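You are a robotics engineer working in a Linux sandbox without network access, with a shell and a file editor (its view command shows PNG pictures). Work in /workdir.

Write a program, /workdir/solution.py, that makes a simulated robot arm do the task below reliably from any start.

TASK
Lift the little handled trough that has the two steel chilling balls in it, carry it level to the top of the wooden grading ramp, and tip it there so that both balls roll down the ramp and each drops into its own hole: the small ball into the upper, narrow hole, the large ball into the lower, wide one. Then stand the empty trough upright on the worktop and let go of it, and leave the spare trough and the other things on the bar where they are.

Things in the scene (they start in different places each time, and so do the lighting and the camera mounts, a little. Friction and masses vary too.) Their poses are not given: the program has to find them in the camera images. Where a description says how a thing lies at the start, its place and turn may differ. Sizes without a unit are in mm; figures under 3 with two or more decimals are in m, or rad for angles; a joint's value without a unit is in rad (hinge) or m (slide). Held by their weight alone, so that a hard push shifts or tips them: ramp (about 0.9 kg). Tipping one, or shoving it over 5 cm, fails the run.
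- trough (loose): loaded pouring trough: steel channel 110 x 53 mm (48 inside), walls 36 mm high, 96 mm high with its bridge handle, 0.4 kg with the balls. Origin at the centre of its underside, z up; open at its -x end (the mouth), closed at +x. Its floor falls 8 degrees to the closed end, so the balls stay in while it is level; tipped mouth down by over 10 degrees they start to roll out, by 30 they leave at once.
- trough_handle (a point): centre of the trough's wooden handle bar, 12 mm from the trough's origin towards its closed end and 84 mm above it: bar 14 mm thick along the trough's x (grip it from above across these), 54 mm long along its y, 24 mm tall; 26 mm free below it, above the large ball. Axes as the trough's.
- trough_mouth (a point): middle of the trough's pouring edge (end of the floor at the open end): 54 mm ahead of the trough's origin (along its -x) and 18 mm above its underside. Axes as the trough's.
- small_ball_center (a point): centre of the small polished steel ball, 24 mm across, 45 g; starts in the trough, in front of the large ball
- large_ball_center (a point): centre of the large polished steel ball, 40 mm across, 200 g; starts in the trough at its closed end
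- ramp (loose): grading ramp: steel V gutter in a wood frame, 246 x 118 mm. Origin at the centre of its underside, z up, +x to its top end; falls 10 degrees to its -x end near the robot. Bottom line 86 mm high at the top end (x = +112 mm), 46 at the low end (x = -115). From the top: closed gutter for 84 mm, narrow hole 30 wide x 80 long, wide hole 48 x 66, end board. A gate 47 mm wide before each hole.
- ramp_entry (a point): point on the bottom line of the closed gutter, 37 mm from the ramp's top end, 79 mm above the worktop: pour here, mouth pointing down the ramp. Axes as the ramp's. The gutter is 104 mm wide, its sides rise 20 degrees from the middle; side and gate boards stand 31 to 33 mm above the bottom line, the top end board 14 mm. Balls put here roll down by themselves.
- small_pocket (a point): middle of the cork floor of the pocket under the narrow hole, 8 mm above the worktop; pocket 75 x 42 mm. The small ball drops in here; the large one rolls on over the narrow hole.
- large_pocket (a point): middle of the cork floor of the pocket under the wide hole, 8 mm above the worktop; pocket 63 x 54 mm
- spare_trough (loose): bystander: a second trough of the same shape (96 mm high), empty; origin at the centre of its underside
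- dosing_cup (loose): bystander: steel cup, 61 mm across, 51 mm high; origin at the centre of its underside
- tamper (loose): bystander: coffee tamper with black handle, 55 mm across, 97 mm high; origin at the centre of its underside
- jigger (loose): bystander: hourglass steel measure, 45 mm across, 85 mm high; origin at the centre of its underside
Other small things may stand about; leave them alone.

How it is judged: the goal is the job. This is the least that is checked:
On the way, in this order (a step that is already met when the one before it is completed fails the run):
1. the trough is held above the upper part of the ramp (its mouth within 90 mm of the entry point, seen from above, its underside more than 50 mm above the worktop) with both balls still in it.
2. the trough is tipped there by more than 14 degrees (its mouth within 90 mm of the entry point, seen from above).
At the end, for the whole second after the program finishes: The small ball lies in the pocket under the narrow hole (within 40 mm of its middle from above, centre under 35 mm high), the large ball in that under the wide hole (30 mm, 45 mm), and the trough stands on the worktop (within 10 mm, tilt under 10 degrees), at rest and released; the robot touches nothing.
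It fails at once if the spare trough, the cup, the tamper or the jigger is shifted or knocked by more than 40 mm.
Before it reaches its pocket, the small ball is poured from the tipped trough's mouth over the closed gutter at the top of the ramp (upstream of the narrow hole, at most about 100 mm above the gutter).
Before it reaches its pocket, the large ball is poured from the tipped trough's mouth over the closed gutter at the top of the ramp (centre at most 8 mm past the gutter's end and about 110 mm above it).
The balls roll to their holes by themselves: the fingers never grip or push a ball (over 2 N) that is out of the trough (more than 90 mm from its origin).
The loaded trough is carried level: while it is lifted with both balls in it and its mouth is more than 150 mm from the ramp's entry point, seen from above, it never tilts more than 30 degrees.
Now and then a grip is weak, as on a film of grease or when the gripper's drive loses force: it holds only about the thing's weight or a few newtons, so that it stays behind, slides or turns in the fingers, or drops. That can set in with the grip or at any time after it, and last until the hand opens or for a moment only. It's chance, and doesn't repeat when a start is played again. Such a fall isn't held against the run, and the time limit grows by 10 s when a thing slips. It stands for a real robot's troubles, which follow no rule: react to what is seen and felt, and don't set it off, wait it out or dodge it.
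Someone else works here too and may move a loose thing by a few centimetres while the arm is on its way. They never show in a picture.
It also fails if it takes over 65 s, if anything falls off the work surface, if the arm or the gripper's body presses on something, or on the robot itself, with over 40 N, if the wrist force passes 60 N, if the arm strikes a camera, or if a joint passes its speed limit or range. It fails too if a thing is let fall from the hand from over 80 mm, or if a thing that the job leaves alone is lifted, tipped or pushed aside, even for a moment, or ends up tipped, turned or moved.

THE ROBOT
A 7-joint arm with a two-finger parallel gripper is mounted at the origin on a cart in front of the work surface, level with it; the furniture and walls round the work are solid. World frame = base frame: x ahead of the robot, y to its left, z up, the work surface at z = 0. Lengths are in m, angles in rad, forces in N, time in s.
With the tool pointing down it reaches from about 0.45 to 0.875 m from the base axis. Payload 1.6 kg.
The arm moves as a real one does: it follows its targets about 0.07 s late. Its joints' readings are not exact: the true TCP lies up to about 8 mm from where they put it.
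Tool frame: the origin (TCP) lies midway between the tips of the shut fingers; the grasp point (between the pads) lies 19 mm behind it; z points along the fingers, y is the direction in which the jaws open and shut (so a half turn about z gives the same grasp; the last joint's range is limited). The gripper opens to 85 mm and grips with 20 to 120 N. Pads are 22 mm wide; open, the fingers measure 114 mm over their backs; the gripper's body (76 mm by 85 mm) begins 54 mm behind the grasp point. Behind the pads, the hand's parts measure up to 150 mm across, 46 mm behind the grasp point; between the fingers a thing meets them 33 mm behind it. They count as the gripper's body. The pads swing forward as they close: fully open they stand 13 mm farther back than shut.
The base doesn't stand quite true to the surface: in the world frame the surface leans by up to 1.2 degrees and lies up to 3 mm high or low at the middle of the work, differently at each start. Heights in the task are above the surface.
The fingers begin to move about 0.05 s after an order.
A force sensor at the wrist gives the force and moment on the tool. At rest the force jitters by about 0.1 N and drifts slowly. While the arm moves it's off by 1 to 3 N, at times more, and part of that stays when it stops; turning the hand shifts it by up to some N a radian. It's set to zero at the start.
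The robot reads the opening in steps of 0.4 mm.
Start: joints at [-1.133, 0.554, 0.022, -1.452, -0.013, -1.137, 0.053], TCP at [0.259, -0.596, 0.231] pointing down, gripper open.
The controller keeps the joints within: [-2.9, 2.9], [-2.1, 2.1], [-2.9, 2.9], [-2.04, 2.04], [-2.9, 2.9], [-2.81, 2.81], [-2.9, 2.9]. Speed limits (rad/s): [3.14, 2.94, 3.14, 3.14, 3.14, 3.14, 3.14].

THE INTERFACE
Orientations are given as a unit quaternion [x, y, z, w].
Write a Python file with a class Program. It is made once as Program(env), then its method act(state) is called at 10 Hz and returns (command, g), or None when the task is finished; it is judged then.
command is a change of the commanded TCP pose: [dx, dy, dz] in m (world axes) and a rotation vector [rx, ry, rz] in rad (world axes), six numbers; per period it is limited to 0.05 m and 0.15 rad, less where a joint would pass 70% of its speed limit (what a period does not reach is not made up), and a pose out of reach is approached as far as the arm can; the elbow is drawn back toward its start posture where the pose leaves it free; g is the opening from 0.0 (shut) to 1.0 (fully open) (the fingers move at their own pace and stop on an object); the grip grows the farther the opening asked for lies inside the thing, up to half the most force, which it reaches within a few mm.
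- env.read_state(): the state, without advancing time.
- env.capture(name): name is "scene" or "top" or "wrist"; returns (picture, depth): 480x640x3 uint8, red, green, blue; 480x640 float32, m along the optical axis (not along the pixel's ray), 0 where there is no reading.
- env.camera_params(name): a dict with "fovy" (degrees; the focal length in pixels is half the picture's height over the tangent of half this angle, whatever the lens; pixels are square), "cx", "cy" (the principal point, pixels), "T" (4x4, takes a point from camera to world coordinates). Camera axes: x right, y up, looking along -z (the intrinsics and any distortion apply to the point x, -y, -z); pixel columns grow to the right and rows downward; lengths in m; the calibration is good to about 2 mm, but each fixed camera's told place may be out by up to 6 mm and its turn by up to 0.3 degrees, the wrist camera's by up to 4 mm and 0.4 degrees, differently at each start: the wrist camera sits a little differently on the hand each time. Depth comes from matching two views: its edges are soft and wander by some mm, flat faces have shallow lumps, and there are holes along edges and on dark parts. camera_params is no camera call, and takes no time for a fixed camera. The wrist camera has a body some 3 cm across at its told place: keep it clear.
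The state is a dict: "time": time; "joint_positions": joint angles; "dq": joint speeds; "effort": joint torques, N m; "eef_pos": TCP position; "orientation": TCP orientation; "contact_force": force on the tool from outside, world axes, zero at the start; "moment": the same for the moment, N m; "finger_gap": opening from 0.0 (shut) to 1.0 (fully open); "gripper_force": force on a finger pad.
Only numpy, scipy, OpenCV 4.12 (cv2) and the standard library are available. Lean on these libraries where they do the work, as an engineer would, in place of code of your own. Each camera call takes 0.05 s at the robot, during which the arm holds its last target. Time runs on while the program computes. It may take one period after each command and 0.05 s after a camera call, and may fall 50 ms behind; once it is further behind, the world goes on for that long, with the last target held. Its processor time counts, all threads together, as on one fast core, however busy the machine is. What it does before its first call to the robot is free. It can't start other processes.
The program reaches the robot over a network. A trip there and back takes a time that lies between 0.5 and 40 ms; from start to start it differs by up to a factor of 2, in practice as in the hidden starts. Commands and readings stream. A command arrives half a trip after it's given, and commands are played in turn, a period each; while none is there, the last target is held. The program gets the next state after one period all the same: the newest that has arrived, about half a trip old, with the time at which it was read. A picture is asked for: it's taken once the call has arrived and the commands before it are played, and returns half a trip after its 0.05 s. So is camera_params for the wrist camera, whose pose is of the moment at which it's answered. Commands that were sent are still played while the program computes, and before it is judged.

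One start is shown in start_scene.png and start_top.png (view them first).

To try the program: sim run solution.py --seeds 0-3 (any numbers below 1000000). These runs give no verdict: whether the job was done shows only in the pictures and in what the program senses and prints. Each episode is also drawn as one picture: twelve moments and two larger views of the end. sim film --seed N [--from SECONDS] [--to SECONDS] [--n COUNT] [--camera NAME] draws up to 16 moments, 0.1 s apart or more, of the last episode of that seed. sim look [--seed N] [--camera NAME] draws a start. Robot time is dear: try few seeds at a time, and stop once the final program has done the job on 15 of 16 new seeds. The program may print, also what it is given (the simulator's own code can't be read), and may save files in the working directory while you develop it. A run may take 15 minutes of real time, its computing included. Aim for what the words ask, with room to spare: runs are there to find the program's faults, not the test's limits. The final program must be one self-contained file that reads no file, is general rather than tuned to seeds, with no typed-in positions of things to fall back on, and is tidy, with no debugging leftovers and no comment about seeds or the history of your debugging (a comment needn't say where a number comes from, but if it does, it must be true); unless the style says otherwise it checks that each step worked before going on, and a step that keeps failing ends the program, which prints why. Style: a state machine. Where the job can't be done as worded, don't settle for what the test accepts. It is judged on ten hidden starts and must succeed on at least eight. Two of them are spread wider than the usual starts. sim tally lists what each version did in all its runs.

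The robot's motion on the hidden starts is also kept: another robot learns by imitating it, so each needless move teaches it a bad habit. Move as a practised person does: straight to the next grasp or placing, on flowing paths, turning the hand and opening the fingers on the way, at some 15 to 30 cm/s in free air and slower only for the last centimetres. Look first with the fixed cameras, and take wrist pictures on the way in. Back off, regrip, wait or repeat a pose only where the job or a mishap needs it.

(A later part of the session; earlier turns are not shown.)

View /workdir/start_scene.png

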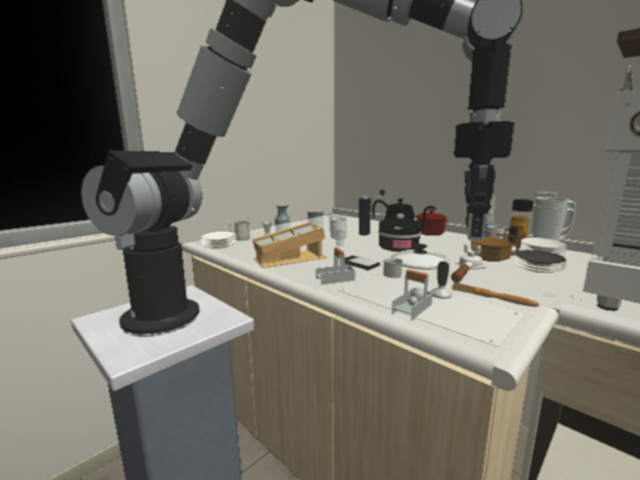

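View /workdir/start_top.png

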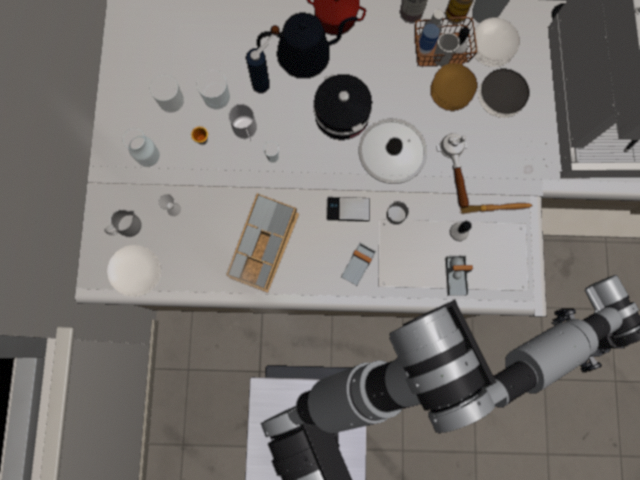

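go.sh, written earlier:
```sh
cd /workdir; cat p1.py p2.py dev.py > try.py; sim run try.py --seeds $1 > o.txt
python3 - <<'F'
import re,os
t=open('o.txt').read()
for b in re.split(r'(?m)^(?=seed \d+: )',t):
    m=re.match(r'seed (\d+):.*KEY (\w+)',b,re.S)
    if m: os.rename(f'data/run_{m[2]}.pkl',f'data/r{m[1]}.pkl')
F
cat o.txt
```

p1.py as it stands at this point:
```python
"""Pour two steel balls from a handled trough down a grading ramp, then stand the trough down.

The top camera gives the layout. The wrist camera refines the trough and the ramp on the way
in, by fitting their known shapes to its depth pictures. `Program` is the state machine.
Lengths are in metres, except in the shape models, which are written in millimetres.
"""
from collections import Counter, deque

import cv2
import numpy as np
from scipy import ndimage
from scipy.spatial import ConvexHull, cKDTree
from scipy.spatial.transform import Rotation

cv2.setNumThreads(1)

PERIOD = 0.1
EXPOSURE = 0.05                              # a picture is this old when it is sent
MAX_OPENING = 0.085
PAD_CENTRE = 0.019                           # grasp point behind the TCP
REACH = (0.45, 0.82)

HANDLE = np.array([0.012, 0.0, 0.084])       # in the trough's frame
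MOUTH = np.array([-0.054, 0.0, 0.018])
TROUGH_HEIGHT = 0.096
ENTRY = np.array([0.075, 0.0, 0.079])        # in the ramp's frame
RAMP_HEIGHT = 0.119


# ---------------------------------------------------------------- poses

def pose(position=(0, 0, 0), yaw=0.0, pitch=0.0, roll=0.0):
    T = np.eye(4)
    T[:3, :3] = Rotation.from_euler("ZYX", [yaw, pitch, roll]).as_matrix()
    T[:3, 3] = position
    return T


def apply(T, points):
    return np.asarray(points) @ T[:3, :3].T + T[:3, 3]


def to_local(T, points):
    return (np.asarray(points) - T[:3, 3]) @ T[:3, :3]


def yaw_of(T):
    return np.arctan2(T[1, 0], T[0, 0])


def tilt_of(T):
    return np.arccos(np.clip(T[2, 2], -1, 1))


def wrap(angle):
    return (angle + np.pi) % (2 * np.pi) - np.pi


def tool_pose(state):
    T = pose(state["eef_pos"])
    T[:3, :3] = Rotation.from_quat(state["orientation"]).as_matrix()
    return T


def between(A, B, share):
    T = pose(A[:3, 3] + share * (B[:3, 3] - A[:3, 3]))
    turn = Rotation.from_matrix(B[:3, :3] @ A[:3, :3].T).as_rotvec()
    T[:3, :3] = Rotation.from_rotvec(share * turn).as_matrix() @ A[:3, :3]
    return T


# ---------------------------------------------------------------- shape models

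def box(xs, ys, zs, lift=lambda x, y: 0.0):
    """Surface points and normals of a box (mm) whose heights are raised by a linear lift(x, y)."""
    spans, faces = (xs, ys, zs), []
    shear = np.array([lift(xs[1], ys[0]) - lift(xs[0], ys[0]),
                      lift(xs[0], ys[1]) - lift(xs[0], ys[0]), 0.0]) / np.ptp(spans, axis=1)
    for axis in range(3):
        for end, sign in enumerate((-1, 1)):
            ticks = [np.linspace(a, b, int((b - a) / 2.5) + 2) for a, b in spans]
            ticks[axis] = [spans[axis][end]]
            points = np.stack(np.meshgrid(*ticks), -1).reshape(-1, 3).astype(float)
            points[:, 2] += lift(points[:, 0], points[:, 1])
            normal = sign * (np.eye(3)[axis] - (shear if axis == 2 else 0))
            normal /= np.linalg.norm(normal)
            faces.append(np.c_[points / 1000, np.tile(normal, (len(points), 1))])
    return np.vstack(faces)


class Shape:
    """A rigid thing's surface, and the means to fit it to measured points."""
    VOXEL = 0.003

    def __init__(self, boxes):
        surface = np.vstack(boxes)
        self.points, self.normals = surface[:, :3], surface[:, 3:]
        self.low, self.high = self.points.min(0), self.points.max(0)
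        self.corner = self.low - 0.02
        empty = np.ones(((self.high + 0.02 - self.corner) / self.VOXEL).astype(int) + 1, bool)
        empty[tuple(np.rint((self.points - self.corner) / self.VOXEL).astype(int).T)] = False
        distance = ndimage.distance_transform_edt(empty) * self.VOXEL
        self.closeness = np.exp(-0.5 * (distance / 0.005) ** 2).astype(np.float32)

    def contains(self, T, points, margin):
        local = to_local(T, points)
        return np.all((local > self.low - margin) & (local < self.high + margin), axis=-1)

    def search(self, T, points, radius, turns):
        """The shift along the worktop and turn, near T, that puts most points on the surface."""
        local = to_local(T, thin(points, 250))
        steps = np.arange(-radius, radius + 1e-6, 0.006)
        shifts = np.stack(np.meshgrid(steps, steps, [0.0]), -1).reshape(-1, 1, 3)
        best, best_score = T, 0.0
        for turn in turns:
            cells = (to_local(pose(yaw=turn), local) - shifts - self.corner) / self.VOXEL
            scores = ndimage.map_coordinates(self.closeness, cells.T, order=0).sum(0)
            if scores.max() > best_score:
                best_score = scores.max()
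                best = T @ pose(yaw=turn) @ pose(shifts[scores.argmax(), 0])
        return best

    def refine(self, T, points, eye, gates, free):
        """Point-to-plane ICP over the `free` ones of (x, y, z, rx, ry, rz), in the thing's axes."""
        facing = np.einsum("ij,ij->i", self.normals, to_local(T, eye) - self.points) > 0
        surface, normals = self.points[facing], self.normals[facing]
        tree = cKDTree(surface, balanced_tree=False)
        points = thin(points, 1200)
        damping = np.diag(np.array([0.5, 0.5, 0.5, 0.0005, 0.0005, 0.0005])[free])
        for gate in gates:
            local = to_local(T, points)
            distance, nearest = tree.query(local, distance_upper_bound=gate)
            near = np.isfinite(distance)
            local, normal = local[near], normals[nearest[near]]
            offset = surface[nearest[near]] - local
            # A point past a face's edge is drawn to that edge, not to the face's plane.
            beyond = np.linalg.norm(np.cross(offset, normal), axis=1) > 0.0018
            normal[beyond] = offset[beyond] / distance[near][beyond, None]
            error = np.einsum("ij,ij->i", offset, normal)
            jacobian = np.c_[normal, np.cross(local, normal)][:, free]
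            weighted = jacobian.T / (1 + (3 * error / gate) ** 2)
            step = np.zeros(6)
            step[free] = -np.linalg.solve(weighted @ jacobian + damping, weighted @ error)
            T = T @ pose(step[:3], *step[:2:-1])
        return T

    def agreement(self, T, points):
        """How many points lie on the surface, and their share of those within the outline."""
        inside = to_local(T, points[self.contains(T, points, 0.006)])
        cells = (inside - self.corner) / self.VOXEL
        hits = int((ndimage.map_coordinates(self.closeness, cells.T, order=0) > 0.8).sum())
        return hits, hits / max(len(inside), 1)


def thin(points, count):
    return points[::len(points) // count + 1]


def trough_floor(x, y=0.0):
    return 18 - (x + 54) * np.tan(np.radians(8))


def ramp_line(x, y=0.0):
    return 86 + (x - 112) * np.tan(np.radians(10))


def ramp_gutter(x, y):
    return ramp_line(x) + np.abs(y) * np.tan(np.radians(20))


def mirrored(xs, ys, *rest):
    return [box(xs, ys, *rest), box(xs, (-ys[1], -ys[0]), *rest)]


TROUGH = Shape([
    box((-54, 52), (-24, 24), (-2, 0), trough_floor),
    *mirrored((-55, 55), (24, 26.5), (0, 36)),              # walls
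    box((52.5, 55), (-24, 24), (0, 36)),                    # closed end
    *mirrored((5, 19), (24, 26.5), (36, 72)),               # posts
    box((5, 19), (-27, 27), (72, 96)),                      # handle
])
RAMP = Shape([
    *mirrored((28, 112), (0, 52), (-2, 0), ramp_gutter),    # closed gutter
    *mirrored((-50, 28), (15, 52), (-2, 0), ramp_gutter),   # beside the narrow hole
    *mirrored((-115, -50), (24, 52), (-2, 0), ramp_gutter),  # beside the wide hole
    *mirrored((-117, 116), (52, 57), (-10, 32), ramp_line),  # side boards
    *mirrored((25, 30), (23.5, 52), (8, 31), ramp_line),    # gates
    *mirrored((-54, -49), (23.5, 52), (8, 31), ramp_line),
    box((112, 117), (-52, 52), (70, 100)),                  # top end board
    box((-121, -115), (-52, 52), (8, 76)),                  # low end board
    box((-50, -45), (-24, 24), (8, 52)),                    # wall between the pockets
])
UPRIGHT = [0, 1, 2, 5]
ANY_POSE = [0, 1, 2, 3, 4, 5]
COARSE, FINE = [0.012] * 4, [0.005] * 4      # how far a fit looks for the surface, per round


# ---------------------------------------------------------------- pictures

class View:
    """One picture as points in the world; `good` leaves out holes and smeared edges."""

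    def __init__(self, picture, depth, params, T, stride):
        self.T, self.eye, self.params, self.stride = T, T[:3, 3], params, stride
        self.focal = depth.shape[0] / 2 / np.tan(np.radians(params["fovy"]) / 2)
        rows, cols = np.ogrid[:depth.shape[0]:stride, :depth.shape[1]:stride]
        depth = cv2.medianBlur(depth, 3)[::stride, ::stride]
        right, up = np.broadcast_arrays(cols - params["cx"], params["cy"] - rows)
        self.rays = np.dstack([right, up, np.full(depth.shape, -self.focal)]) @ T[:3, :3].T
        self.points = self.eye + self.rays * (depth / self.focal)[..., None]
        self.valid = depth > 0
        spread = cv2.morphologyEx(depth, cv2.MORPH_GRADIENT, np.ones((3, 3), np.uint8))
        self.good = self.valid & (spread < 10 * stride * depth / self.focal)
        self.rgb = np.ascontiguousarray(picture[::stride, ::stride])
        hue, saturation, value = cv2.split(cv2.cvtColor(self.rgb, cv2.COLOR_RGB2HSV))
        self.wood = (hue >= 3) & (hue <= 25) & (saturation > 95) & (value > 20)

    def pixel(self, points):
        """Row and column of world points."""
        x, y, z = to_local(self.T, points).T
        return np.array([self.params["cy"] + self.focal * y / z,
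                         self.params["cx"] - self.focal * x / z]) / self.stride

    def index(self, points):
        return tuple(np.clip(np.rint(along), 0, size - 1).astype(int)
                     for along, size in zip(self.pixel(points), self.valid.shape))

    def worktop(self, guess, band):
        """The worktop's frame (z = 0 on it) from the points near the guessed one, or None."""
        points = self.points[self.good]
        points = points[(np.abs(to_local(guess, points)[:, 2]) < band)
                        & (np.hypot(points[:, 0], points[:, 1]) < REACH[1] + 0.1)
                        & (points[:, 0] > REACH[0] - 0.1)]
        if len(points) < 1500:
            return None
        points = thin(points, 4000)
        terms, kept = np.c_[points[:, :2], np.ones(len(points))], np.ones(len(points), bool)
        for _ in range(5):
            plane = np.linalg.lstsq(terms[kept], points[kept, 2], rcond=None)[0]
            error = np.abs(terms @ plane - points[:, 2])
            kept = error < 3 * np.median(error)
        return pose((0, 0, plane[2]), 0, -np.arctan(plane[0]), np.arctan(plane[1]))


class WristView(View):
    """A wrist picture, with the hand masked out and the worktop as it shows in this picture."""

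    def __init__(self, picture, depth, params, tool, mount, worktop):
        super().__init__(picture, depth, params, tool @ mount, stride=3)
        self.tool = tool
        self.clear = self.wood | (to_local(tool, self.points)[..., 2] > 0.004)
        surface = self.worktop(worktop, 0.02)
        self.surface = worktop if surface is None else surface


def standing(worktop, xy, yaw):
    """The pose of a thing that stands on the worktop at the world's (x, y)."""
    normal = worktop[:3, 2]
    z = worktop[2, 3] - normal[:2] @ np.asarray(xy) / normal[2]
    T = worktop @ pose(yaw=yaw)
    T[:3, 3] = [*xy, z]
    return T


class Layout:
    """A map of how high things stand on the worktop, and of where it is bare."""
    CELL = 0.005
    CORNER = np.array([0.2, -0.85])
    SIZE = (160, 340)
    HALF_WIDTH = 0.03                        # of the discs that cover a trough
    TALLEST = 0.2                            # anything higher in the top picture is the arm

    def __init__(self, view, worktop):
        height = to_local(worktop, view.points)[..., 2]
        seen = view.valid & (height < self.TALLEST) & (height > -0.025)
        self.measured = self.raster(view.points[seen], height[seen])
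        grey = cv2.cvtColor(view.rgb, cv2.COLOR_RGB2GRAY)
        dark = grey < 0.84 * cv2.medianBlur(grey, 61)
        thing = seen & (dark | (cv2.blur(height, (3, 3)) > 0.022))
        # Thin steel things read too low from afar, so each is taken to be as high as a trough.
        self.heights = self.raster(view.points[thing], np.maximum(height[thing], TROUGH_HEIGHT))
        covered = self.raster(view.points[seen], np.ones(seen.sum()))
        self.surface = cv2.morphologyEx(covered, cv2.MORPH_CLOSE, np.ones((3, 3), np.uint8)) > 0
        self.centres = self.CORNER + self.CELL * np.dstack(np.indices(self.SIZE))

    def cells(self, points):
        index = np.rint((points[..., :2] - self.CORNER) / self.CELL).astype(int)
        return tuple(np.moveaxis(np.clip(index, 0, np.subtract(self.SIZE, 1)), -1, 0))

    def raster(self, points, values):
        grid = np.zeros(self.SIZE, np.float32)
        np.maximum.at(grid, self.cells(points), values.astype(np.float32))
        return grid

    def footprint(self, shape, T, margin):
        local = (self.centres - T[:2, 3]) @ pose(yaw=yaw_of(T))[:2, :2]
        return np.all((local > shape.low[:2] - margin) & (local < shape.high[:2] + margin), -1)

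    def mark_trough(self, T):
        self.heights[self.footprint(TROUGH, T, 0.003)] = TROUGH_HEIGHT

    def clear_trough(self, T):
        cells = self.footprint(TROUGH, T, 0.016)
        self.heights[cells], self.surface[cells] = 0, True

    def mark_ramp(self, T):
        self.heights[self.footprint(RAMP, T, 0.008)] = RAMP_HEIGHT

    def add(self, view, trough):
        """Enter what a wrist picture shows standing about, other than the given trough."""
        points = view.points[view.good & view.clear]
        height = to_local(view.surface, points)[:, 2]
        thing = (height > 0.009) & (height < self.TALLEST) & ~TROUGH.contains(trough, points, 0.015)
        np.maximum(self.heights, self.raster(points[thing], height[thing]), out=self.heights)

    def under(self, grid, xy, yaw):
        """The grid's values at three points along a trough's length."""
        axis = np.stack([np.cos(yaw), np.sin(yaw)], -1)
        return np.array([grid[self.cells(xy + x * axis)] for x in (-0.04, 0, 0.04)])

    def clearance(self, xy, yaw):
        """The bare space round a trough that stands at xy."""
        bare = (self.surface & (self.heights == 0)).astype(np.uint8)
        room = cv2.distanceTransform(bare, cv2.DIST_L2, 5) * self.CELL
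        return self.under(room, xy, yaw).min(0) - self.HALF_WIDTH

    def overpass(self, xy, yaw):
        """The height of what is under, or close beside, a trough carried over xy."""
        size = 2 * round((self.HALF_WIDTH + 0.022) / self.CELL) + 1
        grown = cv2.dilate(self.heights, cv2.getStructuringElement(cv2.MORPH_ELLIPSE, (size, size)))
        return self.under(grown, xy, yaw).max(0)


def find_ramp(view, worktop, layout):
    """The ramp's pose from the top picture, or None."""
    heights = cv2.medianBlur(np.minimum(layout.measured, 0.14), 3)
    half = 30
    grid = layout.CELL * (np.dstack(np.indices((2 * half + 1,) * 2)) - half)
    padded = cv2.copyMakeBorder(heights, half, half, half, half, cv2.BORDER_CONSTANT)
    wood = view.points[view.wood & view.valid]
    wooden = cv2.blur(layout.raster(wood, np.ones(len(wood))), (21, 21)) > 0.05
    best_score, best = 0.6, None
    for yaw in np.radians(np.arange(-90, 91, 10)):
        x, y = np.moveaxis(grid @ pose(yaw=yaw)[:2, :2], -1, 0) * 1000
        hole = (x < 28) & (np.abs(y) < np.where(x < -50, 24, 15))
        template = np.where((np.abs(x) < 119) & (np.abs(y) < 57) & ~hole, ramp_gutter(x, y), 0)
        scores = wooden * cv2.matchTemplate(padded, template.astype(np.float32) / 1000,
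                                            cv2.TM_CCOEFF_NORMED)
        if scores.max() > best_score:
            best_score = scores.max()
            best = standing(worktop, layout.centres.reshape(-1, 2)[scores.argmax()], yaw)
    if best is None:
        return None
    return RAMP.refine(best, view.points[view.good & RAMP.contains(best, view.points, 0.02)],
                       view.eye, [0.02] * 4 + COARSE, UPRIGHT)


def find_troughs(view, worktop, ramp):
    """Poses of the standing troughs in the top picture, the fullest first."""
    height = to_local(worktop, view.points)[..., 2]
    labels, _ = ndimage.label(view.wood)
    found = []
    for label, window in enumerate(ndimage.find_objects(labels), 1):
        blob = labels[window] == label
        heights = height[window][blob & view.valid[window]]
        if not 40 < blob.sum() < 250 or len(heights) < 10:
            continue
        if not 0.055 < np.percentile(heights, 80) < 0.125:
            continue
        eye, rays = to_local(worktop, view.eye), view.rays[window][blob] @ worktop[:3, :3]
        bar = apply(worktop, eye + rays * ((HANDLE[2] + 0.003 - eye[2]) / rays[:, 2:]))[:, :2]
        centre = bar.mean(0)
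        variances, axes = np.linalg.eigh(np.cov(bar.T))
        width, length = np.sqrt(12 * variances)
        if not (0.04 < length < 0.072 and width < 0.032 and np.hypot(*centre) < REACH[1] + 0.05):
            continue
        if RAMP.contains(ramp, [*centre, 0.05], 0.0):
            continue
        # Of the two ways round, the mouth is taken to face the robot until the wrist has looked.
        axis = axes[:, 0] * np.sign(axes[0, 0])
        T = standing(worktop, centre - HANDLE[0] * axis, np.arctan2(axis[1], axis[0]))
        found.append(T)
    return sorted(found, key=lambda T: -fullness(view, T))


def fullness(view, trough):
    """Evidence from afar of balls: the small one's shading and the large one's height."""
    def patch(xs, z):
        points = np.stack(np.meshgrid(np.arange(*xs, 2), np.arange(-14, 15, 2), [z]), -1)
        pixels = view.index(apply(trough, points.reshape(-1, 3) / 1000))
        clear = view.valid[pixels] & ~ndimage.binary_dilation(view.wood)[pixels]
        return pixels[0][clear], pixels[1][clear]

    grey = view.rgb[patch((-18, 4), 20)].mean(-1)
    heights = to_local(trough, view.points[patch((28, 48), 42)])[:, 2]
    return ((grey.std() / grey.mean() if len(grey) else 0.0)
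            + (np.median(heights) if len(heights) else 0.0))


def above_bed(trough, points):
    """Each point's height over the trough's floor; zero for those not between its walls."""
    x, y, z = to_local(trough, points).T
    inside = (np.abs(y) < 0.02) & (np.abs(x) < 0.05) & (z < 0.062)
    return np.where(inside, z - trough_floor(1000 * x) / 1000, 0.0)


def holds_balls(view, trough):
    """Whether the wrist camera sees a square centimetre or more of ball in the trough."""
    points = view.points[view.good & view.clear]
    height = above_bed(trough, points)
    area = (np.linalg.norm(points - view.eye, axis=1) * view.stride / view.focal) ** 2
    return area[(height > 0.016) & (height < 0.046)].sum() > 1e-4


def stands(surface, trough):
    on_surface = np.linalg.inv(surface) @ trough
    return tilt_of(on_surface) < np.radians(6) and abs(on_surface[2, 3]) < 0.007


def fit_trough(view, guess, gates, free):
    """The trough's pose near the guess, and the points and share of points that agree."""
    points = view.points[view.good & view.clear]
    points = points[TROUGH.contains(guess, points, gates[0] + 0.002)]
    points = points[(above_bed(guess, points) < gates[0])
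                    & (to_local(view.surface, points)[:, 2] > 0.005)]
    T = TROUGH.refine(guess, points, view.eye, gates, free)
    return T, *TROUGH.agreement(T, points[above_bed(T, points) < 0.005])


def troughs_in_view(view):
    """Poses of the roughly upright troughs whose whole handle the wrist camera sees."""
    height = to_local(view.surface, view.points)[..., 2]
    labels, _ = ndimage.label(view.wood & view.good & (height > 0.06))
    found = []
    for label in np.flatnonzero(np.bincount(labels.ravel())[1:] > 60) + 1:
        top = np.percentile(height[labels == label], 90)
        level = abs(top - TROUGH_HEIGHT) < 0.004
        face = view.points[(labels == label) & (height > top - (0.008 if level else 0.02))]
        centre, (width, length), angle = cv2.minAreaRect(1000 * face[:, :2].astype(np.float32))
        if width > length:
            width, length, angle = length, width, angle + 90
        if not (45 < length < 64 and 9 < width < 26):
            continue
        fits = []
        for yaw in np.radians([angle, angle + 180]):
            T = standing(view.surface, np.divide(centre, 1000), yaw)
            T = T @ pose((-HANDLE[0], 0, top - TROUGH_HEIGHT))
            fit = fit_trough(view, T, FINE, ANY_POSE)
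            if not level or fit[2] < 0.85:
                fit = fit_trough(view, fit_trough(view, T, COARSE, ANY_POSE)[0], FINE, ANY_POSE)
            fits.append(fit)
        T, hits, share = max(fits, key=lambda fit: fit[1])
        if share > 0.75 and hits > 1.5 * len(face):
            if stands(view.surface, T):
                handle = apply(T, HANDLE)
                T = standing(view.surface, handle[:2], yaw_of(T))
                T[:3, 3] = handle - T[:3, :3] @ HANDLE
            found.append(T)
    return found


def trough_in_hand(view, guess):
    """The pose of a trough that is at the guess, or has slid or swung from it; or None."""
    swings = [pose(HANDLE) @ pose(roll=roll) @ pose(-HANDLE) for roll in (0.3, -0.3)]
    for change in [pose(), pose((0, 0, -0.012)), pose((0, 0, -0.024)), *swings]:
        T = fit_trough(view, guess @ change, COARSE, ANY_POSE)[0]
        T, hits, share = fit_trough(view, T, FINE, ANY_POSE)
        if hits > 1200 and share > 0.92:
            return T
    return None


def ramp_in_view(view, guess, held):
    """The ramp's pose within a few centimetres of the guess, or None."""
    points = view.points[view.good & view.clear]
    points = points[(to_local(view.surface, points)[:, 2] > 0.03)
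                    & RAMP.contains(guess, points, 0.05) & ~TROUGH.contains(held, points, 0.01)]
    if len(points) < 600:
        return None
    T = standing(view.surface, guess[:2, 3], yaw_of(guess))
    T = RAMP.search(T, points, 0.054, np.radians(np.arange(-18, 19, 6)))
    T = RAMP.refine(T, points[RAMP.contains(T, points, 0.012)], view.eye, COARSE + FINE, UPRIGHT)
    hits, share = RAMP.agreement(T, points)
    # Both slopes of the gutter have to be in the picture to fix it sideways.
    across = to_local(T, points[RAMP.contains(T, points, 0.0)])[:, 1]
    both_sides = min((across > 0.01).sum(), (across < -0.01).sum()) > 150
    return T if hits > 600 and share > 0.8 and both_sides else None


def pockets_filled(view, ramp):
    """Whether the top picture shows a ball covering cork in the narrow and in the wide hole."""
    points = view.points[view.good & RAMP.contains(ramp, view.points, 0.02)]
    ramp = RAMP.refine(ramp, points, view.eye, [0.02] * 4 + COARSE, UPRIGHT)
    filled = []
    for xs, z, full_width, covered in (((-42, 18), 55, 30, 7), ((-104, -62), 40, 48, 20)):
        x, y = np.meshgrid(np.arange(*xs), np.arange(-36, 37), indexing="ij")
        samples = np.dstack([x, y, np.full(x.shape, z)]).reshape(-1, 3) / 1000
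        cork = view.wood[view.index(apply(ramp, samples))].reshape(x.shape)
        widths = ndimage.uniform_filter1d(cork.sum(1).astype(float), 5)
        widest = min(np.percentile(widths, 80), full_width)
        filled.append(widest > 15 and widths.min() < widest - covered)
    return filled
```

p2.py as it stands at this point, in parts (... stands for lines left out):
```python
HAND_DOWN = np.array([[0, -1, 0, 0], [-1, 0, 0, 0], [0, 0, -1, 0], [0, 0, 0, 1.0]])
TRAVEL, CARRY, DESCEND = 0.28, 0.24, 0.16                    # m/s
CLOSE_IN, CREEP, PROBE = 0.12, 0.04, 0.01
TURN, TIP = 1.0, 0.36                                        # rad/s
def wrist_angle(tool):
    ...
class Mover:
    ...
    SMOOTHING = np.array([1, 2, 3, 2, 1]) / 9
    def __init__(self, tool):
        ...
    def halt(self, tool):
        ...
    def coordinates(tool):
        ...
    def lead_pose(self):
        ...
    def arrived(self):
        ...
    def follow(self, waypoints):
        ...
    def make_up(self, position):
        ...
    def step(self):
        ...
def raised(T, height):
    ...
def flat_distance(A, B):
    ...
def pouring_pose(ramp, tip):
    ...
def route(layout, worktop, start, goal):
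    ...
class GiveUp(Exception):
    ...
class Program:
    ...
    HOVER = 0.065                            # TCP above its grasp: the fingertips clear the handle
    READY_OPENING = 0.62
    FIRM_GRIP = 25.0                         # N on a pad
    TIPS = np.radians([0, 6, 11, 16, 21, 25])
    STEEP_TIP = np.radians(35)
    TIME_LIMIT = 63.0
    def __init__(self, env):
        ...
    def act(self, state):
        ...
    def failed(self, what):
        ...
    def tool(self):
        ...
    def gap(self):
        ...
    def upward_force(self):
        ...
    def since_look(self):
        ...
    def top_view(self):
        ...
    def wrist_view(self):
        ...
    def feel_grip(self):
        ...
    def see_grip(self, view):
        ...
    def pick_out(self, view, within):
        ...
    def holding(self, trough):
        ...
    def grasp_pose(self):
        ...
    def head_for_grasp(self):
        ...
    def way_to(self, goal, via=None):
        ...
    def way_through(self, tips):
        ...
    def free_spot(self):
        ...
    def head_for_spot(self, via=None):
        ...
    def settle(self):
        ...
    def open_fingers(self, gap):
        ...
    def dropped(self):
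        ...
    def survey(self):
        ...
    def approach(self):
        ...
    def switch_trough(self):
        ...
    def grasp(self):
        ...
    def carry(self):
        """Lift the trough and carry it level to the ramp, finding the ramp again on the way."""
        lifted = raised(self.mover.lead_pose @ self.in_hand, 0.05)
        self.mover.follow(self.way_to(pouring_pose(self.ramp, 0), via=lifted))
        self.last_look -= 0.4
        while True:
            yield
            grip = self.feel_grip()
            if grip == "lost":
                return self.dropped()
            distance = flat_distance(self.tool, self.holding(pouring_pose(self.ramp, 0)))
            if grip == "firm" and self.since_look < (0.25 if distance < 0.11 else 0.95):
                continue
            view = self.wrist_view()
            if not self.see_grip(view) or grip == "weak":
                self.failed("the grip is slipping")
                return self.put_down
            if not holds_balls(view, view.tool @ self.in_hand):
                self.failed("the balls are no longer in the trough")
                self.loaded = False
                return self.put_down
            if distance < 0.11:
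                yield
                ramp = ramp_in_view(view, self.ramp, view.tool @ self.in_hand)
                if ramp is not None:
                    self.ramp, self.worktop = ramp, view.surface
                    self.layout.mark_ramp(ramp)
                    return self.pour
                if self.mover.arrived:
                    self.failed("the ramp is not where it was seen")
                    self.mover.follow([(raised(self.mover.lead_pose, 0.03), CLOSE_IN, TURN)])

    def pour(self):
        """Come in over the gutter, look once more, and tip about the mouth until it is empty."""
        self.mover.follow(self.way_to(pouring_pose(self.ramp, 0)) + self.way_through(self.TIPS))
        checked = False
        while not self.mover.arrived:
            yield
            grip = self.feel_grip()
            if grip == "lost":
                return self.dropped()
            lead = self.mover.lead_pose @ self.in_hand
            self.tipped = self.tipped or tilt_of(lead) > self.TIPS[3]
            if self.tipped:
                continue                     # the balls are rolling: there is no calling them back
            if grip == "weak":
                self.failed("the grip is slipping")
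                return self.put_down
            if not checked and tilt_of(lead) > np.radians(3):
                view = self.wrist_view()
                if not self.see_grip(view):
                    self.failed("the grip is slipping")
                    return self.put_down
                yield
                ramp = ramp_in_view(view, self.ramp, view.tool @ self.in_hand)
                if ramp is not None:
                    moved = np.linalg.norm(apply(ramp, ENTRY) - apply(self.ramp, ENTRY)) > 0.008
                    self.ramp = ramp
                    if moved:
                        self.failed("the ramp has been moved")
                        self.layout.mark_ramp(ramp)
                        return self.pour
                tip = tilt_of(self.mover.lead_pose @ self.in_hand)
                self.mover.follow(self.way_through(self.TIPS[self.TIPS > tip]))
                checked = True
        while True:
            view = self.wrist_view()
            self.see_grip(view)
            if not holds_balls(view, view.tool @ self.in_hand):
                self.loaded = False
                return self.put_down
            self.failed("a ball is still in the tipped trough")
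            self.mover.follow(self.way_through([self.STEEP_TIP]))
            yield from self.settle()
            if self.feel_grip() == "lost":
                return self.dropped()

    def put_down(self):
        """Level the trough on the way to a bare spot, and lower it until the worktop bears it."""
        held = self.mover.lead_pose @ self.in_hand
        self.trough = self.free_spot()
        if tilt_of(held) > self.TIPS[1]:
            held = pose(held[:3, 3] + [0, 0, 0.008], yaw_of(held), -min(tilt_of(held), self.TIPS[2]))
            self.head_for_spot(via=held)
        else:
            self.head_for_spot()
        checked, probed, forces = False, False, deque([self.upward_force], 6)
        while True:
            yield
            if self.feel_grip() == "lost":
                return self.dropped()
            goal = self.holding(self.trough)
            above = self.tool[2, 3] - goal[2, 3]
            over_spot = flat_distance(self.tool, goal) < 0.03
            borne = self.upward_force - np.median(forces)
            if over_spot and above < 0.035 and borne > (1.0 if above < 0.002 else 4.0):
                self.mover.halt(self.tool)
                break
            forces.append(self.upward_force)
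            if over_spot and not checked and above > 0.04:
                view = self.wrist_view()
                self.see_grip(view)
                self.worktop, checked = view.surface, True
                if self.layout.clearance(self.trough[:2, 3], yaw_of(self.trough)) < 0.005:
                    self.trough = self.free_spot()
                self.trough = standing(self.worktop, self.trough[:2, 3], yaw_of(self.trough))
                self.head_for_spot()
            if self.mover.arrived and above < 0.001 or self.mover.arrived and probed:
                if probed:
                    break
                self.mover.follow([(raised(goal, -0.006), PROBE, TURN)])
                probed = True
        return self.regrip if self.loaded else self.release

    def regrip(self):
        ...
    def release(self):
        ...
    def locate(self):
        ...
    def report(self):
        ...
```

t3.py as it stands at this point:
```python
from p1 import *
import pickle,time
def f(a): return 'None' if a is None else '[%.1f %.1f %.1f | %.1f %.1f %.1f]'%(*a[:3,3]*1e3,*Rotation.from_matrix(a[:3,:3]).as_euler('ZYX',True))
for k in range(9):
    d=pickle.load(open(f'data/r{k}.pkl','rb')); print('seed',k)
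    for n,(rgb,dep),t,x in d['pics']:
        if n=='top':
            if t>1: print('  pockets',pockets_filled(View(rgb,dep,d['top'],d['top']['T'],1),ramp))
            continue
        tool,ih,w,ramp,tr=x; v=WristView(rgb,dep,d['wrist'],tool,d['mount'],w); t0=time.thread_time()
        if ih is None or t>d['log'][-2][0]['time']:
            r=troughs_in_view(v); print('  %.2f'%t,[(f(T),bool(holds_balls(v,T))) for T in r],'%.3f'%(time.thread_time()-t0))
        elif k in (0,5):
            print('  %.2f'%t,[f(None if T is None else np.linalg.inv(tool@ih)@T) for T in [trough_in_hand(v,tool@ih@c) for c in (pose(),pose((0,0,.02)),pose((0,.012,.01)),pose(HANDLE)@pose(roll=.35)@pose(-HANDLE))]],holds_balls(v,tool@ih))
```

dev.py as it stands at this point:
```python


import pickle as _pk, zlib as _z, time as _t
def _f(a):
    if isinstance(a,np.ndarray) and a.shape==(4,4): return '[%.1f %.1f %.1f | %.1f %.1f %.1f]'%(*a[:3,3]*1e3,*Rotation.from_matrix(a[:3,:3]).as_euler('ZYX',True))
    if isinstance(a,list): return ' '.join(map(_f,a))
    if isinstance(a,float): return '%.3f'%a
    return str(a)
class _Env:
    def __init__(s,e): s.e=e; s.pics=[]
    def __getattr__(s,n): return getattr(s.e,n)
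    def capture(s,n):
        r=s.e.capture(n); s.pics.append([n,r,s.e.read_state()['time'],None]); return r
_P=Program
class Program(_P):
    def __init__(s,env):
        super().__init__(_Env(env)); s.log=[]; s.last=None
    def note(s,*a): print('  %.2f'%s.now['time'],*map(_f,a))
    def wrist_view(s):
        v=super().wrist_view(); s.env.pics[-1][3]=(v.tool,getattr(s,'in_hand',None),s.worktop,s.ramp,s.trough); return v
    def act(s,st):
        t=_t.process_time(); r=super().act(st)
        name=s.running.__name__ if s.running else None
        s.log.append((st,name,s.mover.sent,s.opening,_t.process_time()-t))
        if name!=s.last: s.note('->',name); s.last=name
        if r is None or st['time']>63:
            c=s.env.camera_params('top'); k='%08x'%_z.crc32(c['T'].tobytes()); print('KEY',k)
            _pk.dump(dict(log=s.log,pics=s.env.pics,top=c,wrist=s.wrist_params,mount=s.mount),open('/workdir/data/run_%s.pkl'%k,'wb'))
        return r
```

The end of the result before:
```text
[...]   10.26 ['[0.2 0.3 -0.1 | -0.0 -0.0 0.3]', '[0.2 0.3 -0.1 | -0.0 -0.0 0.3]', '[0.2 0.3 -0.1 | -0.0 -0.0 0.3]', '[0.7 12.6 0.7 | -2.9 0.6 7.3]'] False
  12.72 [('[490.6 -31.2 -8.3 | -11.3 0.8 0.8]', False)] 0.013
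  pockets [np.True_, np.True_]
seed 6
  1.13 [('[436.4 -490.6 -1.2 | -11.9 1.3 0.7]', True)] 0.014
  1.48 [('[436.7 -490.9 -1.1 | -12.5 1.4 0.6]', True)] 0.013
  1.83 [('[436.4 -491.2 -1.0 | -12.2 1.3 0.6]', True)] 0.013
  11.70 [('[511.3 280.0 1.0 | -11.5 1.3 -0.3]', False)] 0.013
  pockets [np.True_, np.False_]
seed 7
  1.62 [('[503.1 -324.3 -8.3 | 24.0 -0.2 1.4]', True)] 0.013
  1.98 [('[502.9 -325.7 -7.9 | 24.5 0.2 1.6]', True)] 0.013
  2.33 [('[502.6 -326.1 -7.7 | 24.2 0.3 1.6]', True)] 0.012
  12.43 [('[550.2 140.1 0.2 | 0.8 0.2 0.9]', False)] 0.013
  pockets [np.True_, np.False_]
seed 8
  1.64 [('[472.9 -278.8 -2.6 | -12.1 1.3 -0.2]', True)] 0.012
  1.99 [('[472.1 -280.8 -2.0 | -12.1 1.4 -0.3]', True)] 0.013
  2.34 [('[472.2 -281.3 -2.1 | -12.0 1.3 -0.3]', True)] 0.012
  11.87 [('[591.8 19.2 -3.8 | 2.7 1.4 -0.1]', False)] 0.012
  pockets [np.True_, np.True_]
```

```bash
cd /workdir; python3 - <<'E'
def cut(s,a,b,new):
    i=s.index(a); j=s.index(b,i) if b else len(s); return s[:i]+new+s[j:]
def rep(s,a,b):
    assert a in s,a; return s.replace(a,b)
s=open('p1.py').read()
s=rep(s,'''        T = fit_trough(view, guess @ change, COARSE, ANY_POSE)[0]
        T, hits, share = fit_trough(view, T, FINE, ANY_POSE)
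        if hits > 1200 and share > 0.92:''','''        T, hits, share = fit_trough(view, guess @ change, COARSE + FINE)
        if hits > 1200 and share > 0.92:''')
s=cut(s,'def fit_trough','def troughs_in_view','''def fit_trough(view, T, gates):
    """The trough's pose near T, and the number and share of the points that agree with it."""
    nearby = view.points[view.good & view.clear]
    nearby = nearby[TROUGH.contains(T, nearby, 0.03)
                    & (to_local(view.surface, nearby)[:, 2] > 0.005)]
    for _ in range(6):
        # Balls are left out of the fit, so the points are chosen anew until the pose holds still.
        points = nearby[TROUGH.contains(T, nearby, gates[0]) & (above_bed(T, nearby) < gates[0])]
        before, T = T, TROUGH.refine(T, points, view.eye, gates, ANY_POSE)
        if np.abs(apply(T, [MOUTH, HANDLE]) - apply(before, [MOUTH, HANDLE])).max() < 0.001:
            break
    return T, *TROUGH.agreement(T, nearby[above_bed(T, nearby) < 0.005])


''')
s=cut(s,'            fit = fit_trough(view, T, FINE, ANY_POSE)','        T, hits, share = max(fits','''            fits.append(fit_trough(view, T, FINE if level else COARSE + FINE))
''')
s=rep(s,"RAMP.contains(guess, points, 0.05)","RAMP.contains(guess, points, 0.06)")
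s=rep(s,"points, 0.054,","points, 0.066,")
s=rep(s,"self.HALF_WIDTH + 0.022","self.HALF_WIDTH + 0.04")
s=cut(s,'    filled = []',None,'''
    def cork_widths(xs, z):
        x, y = np.meshgrid(np.arange(*xs), np.arange(-36, 37), indexing="ij")
        samples = np.dstack([x, y, np.full(x.shape, z)]).reshape(-1, 3) / 1000
        cork = view.wood[view.index(apply(ramp, samples))].reshape(x.shape)
        return ndimage.uniform_filter1d(cork.sum(1).astype(float), 5)

    narrow, wide = cork_widths((-44, 20), 55), cork_widths((-106, -56), 45)
    return (np.median(narrow) > 15 and narrow.min() < min(np.median(narrow), 30) - 6,
            wide.max() > 25 and wide.min() < 24)
''')
open('p1.py','w').write(s)
s=open('p2.py').read()
s=rep(s,"tilt_of(lead) > self.TIPS[3]","tilt_of(lead) > self.TIPS[2]")
s=rep(s,'''self.way_through(self.TIPS))
        checked = False''','''self.way_through(self.TIPS))
        checked = self.tipped = False''')
s=cut(s,"            held = pose(held[:3, 3] + [0, 0, 0.008]","        else:\n            self.head_for_spot()",'''            level = pose(held[:3, 3], yaw_of(held))
            self.head_for_spot(via=raised(between(held, level, 0.5), 0.015))
''')
s=rep(s,"if self.mover.arrived and above < 0.001 or self.mover.arrived and probed:","if self.mover.arrived:")
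open('p2.py','w').write(s)
E
cat > dev.py <<'E'


import pickle as _pk, zlib as _z, time as _t
def _f(a):
    if isinstance(a,np.ndarray) and a.shape==(4,4): return '[%.1f %.1f %.1f | %.1f %.1f %.1f]'%(*a[:3,3]*1e3,*Rotation.from_matrix(a[:3,:3]).as_euler('ZYX',True))
    return str(a)
class _Env:
    def __init__(s,e): s.e=e; s.pics=[]
    def __getattr__(s,n): return getattr(s.e,n)
    def capture(s,n):
        r=s.e.capture(n); s.pics.append([n,r,s.e.read_state()['time'],None]); return r
_P=Program
class Program(_P):
    def __init__(s,env):
        super().__init__(_Env(env)); s.log=[]; s.last=None; s.seq=[]; s.t0=0; s.fault=FAULT; s.left=0
    def wrist_view(s):
        v=super().wrist_view(); s.env.pics[-1][3]=(v.tool,s.in_hand,s.worktop,s.ramp,s.trough); return v
    def act(s,st):
        t=_t.thread_time(); r=super().act(st)
        name=s.running.__name__ if s.running else None
        if name!=s.last: s.seq.append('%s@%.1f'%(name,st['time'])); s.last=name; s.t0=st['time']
        if s.fault and name==s.fault[0] and st['time']-s.t0>=s.fault[1]: s.g,s.left=s.fault[2:]; s.fault=None; print('INJECTED',st['time'])
        if r is not None and s.left>0:
            s.left=0 if r[1]>0 else s.left-1; r=(r[0],max(r[1],s.g))
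        s.log.append((st,name,s.mover.sent,s.opening,_t.thread_time()-t))
        if r is None:
            print(' '.join(s.seq)); print('trough',_f(s.trough),'ramp',_f(s.ramp),'pics',len(s.env.pics),'maxcpu %.2f'%max(l[4] for l in s.log[1:]))
            c=s.env.camera_params('top'); k='%08x'%_z.crc32(c['T'].tobytes()); print('KEY',k)
            _pk.dump(dict(log=s.log,pics=s.env.pics,top=c,wrist=s.wrist_params,mount=s.mount),open('/workdir/data/run_%s.pkl'%k,'wb'))
        return r
E
sed -i 's|cat p1.py p2.py dev.py > try.py;|cat p1.py p2.py > solution.py; (cat solution.py; echo "FAULT=${2:-None}"; cat dev.py) > try.py;|; s|^cat o.txt|grep -v -e KEY -e printed: o.txt \| sed "s/(forces smoothed.*limit)//"; cat o.txt >> all.txt|' go.sh
sed -i "s|if t>1: print('  pockets',pockets_filled(View(rgb,dep,d\['top'\],d\['top'\]\['T'\],1),ramp))|print('  pockets',t>1,pockets_filled(View(rgb,dep,d['top'],d['top']['T'],1),d['pics'][1 if t<1 else -2][3][3]))|" t3.py; python3 t3.py | awk '/seed/{s=$2} /pockets/||s==0||s==5'
```

```text
seed 0
  pockets False (np.False_, np.False_)
  1.96 [('[527.3 -235.9 -3.9 | 22.2 0.3 1.0]', True)] 0.021
  2.31 [('[526.7 -237.1 -3.9 | 22.7 0.4 0.9]', True)] 0.030
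  2.66 [('[525.8 -238.1 -3.5 | 22.5 0.5 0.9]', True)] 0.031
  4.32 ['[-2.5 -0.0 -0.5 | -0.1 -0.3 0.2]', '[-2.4 0.0 -0.5 | -0.1 -0.3 0.1]', '[-2.7 0.0 -0.5 | -0.1 -0.3 0.2]', '[-2.5 0.0 -0.5 | -0.0 -0.3 0.2]'] True
  5.27 ['[-0.2 0.0 -0.0 | 0.2 0.1 0.0]', '[-0.4 0.0 -0.0 | 0.2 0.1 -0.0]', '[-0.8 0.0 -0.0 | 0.2 0.3 -0.0]', '[-0.5 0.0 0.0 | 0.2 0.2 0.0]'] True
  5.62 ['[-0.1 -0.0 -0.0 | -0.0 -0.0 0.0]', '[-0.5 -0.1 -0.0 | 0.0 0.1 -0.0]', '[-0.5 -0.1 -0.0 | -0.0 0.1 -0.0]', '[-0.5 -0.1 -0.0 | 0.0 0.1 -0.0]'] True
  6.02 ['[-0.1 0.1 -0.0 | 0.1 -0.0 0.0]', '[-0.1 0.2 -0.0 | 0.1 -0.0 0.1]', '[0.1 0.2 -0.0 | 0.1 -0.1 0.1]', '[-0.1 0.1 -0.0 | 0.1 -0.0 0.0]'] True
  7.93 ['[0.1 -0.2 -0.0 | -0.2 0.1 -0.1]', '[-0.4 -0.1 0.0 | -0.1 0.1 0.0]', '[0.2 -0.2 -0.0 | -0.2 0.1 -0.1]', '[-0.2 -0.1 -0.0 | -0.2 0.1 -0.0]'] False
  8.88 ['[0.1 0.1 -0.0 | -0.1 -0.0 0.1]', '[0.1 0.1 -0.0 | -0.1 -0.0 0.1]', '[0.3 0.1 -0.0 | -0.1 -0.1 0.1]', '[0.3 0.1 -0.0 | -0.1 -0.1 0.1]'] False
  11.33 [('[481.2 -30.6 -0.7 | -19.8 0.6 0.4]', False)] 0.035
  pockets True (np.True_, np.True_)
  pockets False (np.False_, np.False_)
  pockets True (np.True_, np.True_)
  pockets False (np.False_, np.False_)
  pockets True (np.True_, np.True_)
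  pockets False (np.False_, np.False_)
  pockets True (np.True_, np.True_)
  pockets False (np.False_, np.False_)
  pockets True (np.True_, np.True_)
seed 5
  pockets False (np.False_, np.False_)
  1.82 [('[422.8 -399.9 -15.6 | -46.9 0.6 1.5]', True)] 0.020
  2.17 [('[422.2 -400.9 -15.3 | -46.4 0.8 1.2]', True)] 0.031
  2.52 [('[422.9 -401.2 -15.1 | -46.8 0.8 1.2]', True)] 0.028
  2.88 [('[423.2 -400.4 -14.6 | -46.8 0.7 1.3]', True)] 0.029
  4.43 ['[1.6 -0.3 0.6 | -0.2 0.2 -1.0]', '[1.6 -0.3 0.6 | -0.2 0.2 -1.0]', '[1.6 -0.3 0.6 | -0.2 0.2 -1.0]', '[1.6 -0.3 0.6 | -0.2 0.2 -1.0]'] True
  6.58 ['[-0.6 -0.0 -0.0 | -0.1 0.1 -0.1]', '[-0.4 0.1 -0.0 | -0.0 0.1 0.0]', '[-0.4 0.1 -0.0 | -0.0 0.1 0.0]', '[-0.5 0.0 -0.0 | -0.1 0.1 -0.1]'] True
  6.99 ['[0.3 -0.0 -0.1 | 0.0 0.1 0.2]', '[0.3 -0.0 -0.1 | 0.0 0.1 0.2]', '[0.3 -0.0 -0.1 | 0.0 0.1 0.2]', '[0.3 -0.0 -0.1 | 0.0 0.1 0.2]'] True
  7.40 ['[0.1 -0.0 0.0 | 0.2 -0.1 -0.1]', '[0.1 -0.0 0.0 | 0.2 -0.1 -0.1]', '[0.1 -0.0 0.0 | 0.2 -0.1 -0.1]', '[0.1 -0.0 0.0 | 0.2 -0.1 -0.1]'] True
  9.31 ['[0.9 0.1 -0.3 | 0.1 -0.4 0.1]', '[0.8 0.1 -0.3 | 0.1 -0.4 0.1]', '[0.8 0.1 -0.3 | 0.1 -0.5 0.1]', '[0.9 0.1 -0.2 | 0.1 -0.5 0.1]'] False
  10.26 ['[0.2 0.3 -0.1 | -0.0 -0.0 0.3]', '[0.2 0.3 -0.1 | -0.0 -0.0 0.3]', '[0.2 0.3 -0.1 | -0.0 -0.0 0.3]', '[0.2 0.3 -0.1 | -0.0 -0.0 0.3]'] False
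  12.72 [('[490.6 -31.2 -8.3 | -11.3 0.8 0.8]', False)] 0.031
  pockets True (np.True_, np.True_)
  pockets False (np.False_, np.False_)
  pockets True (np.True_, np.True_)
  pockets False (np.False_, np.False_)
  pockets True (np.True_, np.True_)
  pockets False (np.False_, np.False_)
  pockets True (np.True_, np.True_)
```

```bash
cd /workdir; bash go.sh 9-20
```

```text
seed 9: ran (13.12 s, 0.19 s of it while the program computed)
  peaks : {'wrist_N': 7.58, 'joint_speed': 0.35}
    Poured; the trough stands empty. From above, a ball does not show in the narrow hole and shows in the wide one.
    approach@0.0 grasp@3.7 carry@4.1 pour@6.0 put_down@7.8 release@10.7 locate@10.8 None@11.7
    trough [481.1 -40.3 -2.0 | 13.3 1.7 -0.3] ramp [532.1 151.8 -4.2 | 13.8 1.7 -0.5] pics 12 maxcpu 0.11
seed 10: ran (12.97 s, 0.24 s of it while the program computed)
  peaks : {'wrist_N': 5.82, 'joint_speed': 0.32}
    Poured; the trough stands empty. From above, a ball does not show in the narrow hole and shows in the wide one.
    approach@0.0 grasp@3.1 carry@3.5 pour@6.1 put_down@7.9 release@10.5 locate@10.7 None@11.5
    trough [481.4 -60.0 -3.3 | -11.3 1.4 0.1] ramp [497.8 139.0 -2.5 | -11.4 1.3 -0.1] pics 14 maxcpu 0.12
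seed 11: ran (12.48 s, 0.2 s of it while the program computed)
  peaks : {'wrist_N': 5.26, 'joint_speed': 0.38}
    Poured; the trough stands empty. From above, a ball does not show in the narrow hole and does not show in the wide one.
    approach@0.0 grasp@2.9 carry@3.2 pour@6.0 put_down@7.7 release@10.0 locate@10.2 None@11.0
    trough [481.2 -20.7 -8.5 | -15.5 0.5 -0.5] ramp [466.1 171.9 -9.2 | -15.9 0.4 -0.5] pics 13 maxcpu 0.10
seed 12: ran (13.82 s, 0.39 s of it while the program computed)
  peaks : {'wrist_N': 10.21, 'joint_speed': 0.32}
    Poured; the trough stands empty. From above, a ball shows in the narrow hole and shows in the wide one.
    approach@0.0 grasp@3.6 carry@4.0 pour@6.9 put_down@8.7 release@11.4 locate@11.6 None@12.4
    trough [590.9 139.6 -2.1 | 1.3 -0.2 -0.7] ramp [538.4 327.3 -5.1 | 1.8 -0.2 -0.8] pics 14 maxcpu 0.10
seed 13: ran (12.8 s, 0.17 s of it while the program computed)
  peaks : {'wrist_N': 17.79, 'joint_speed': 0.31}; upsets: ['ramp was moved 32 mm at 5.4 s']
    Poured; the trough stands empty. From above, a ball shows in the narrow hole and shows in the wide one.
    approach@0.0 grasp@3.5 carry@3.9 pour@5.8 put_down@7.6 release@10.3 locate@10.5 None@11.3
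    trough [480.5 -30.7 -0.9 | -13.8 1.6 -0.3] ramp [496.6 161.4 -0.2 | -13.6 1.5 -0.5] pics 12 maxcpu 0.12
seed 14: ran (13.24 s, 0.17 s of it while the program computed)
  peaks : {'wrist_N': 13.14, 'joint_speed': 0.35}
    Poured; the trough stands empty. From above, a ball shows in the narrow hole and shows in the wide one.
    approach@0.0 grasp@2.9 carry@3.3 pour@6.2 put_down@8.0 release@10.8 locate@11.0 None@11.8
    trough [482.2 -30.1 -3.2 | 14.9 0.2 -0.5] ramp [491.8 161.2 -5.0 | 14.4 0.2 -0.7] pics 13 maxcpu 0.10
seed 15: ran (13.02 s, 0.2 s of it while the program computed)
  peaks : {'wrist_N': 7.27, 'joint_speed': 0.28}
    Poured; the trough stands empty. From above, a ball shows in the narrow hole and shows in the wide one.
    approach@0.0 grasp@2.8 carry@3.1 pour@6.5 put_down@8.3 release@10.6 locate@10.8 None@11.6
    trough [490.7 21.1 -4.6 | -13.9 0.6 1.0] ramp [527.4 212.2 -2.5 | -14.1 0.5 0.8] pics 14 maxcpu 0.09
seed 16: ran (13.17 s, 0.19 s of it while the program computed)
  peaks : {'wrist_N': 9.57, 'joint_speed': 0.31}; upsets: ['ramp was moved 20 mm at 5.8 s']
    Poured; the trough stands empty. From above, a ball shows in the narrow hole and shows in the wide one.
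    approach@0.0 grasp@3.0 carry@3.4 pour@6.1 put_down@7.9 release@10.7 locate@10.9 None@11.7
    trough [480.6 -0.7 1.1 | -11.1 0.9 -0.6] ramp [542.1 190.9 -1.5 | -10.7 0.8 -0.7] pics 13 maxcpu 0.09
seed 17: ran (13.16 s, 0.17 s of it while the program computed)
  peaks : {'wrist_N': 18.16, 'joint_speed': 0.33}
    Poured; the trough stands empty. From above, a ball does not show in the narrow hole and shows in the wide one.
    approach@0.0 grasp@3.0 carry@3.4 pour@6.0 put_down@7.8 release@10.7 locate@10.9 None@11.7
    trough [482.5 -30.3 0.6 | 0.7 0.7 0.9] ramp [516.4 161.4 4.3 | 0.6 0.7 0.7] pics 13 maxcpu 0.11
seed 18: ran (12.84 s, 0.22 s of it while the program computed)
  peaks : {'wrist_N': 7.39, 'joint_speed': 0.28}
    Poured; the trough stands empty. From above, a ball shows in the narrow hole and shows in the wide one.
    approach@0.0 grasp@2.9 carry@3.3 pour@6.5 put_down@8.3 release@10.4 locate@10.6 None@11.4
    trough [590.2 60.6 2.6 | -17.0 -0.2 0.1] ramp [530.4 252.3 2.5 | -16.4 -0.2 0.0] pics 14 maxcpu 0.10
seed 19: ran (13.01 s, 0.24 s of it while the program computed)
  peaks : {'wrist_N': 13.13, 'joint_speed': 0.28}
    Poured; the trough stands empty. From above, a ball shows in the narrow hole and shows in the wide one.
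    approach@0.0 grasp@3.5 carry@3.9 pour@6.1 put_down@7.9 release@10.6 locate@10.8 None@11.6
    trough [479.9 -50.6 -4.9 | -23.0 0.3 0.2] ramp [529.0 144.5 -2.9 | -22.4 0.2 0.1] pics 13 maxcpu 0.09
seed 20: ran (2.23 s, 0.42 s of it while the program computed)
  peaks : {'wrist_N': 0.02, 'joint_speed': 0.0}
    0.0 s: the ramp or the trough was not found in the top picture
    0.3 s: the ramp or the trough was not found in the top picture
    0.5 s: the ramp or the trough was not found in the top picture
    Stopped: the ramp or the trough was not found in the top picture, 4 times.
    survey@0.0 None@0.8
    trough None ramp [524.8 61.4 -4.8 | -2.7 -0.6 -0.9] pics 4 maxcpu 0.11
seed 9 drawn, picture: /workdir/pics/film_40_9.png
seed 10 drawn, picture: /workdir/pics/film_40_10.png
seed 11 drawn, picture: /workdir/pics/film_40_11.png
seed 12 drawn, picture: /workdir/pics/film_40_12.png
seed 13 drawn, picture: /workdir/pics/film_40_13.png
seed 14 drawn, picture: /workdir/pics/film_40_14.png
seed 15 drawn, picture: /workdir/pics/film_40_15.png
seed 16 drawn, picture: /workdir/pics/film_40_16.png
seed 17 drawn, picture: /workdir/pics/film_40_17.png
seed 18 drawn, picture: /workdir/pics/film_40_18.png
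seed 19 drawn, picture: /workdir/pics/film_40_19.png
seed 20 drawn, picture: /workdir/pics/film_40_20.png
12 run
```

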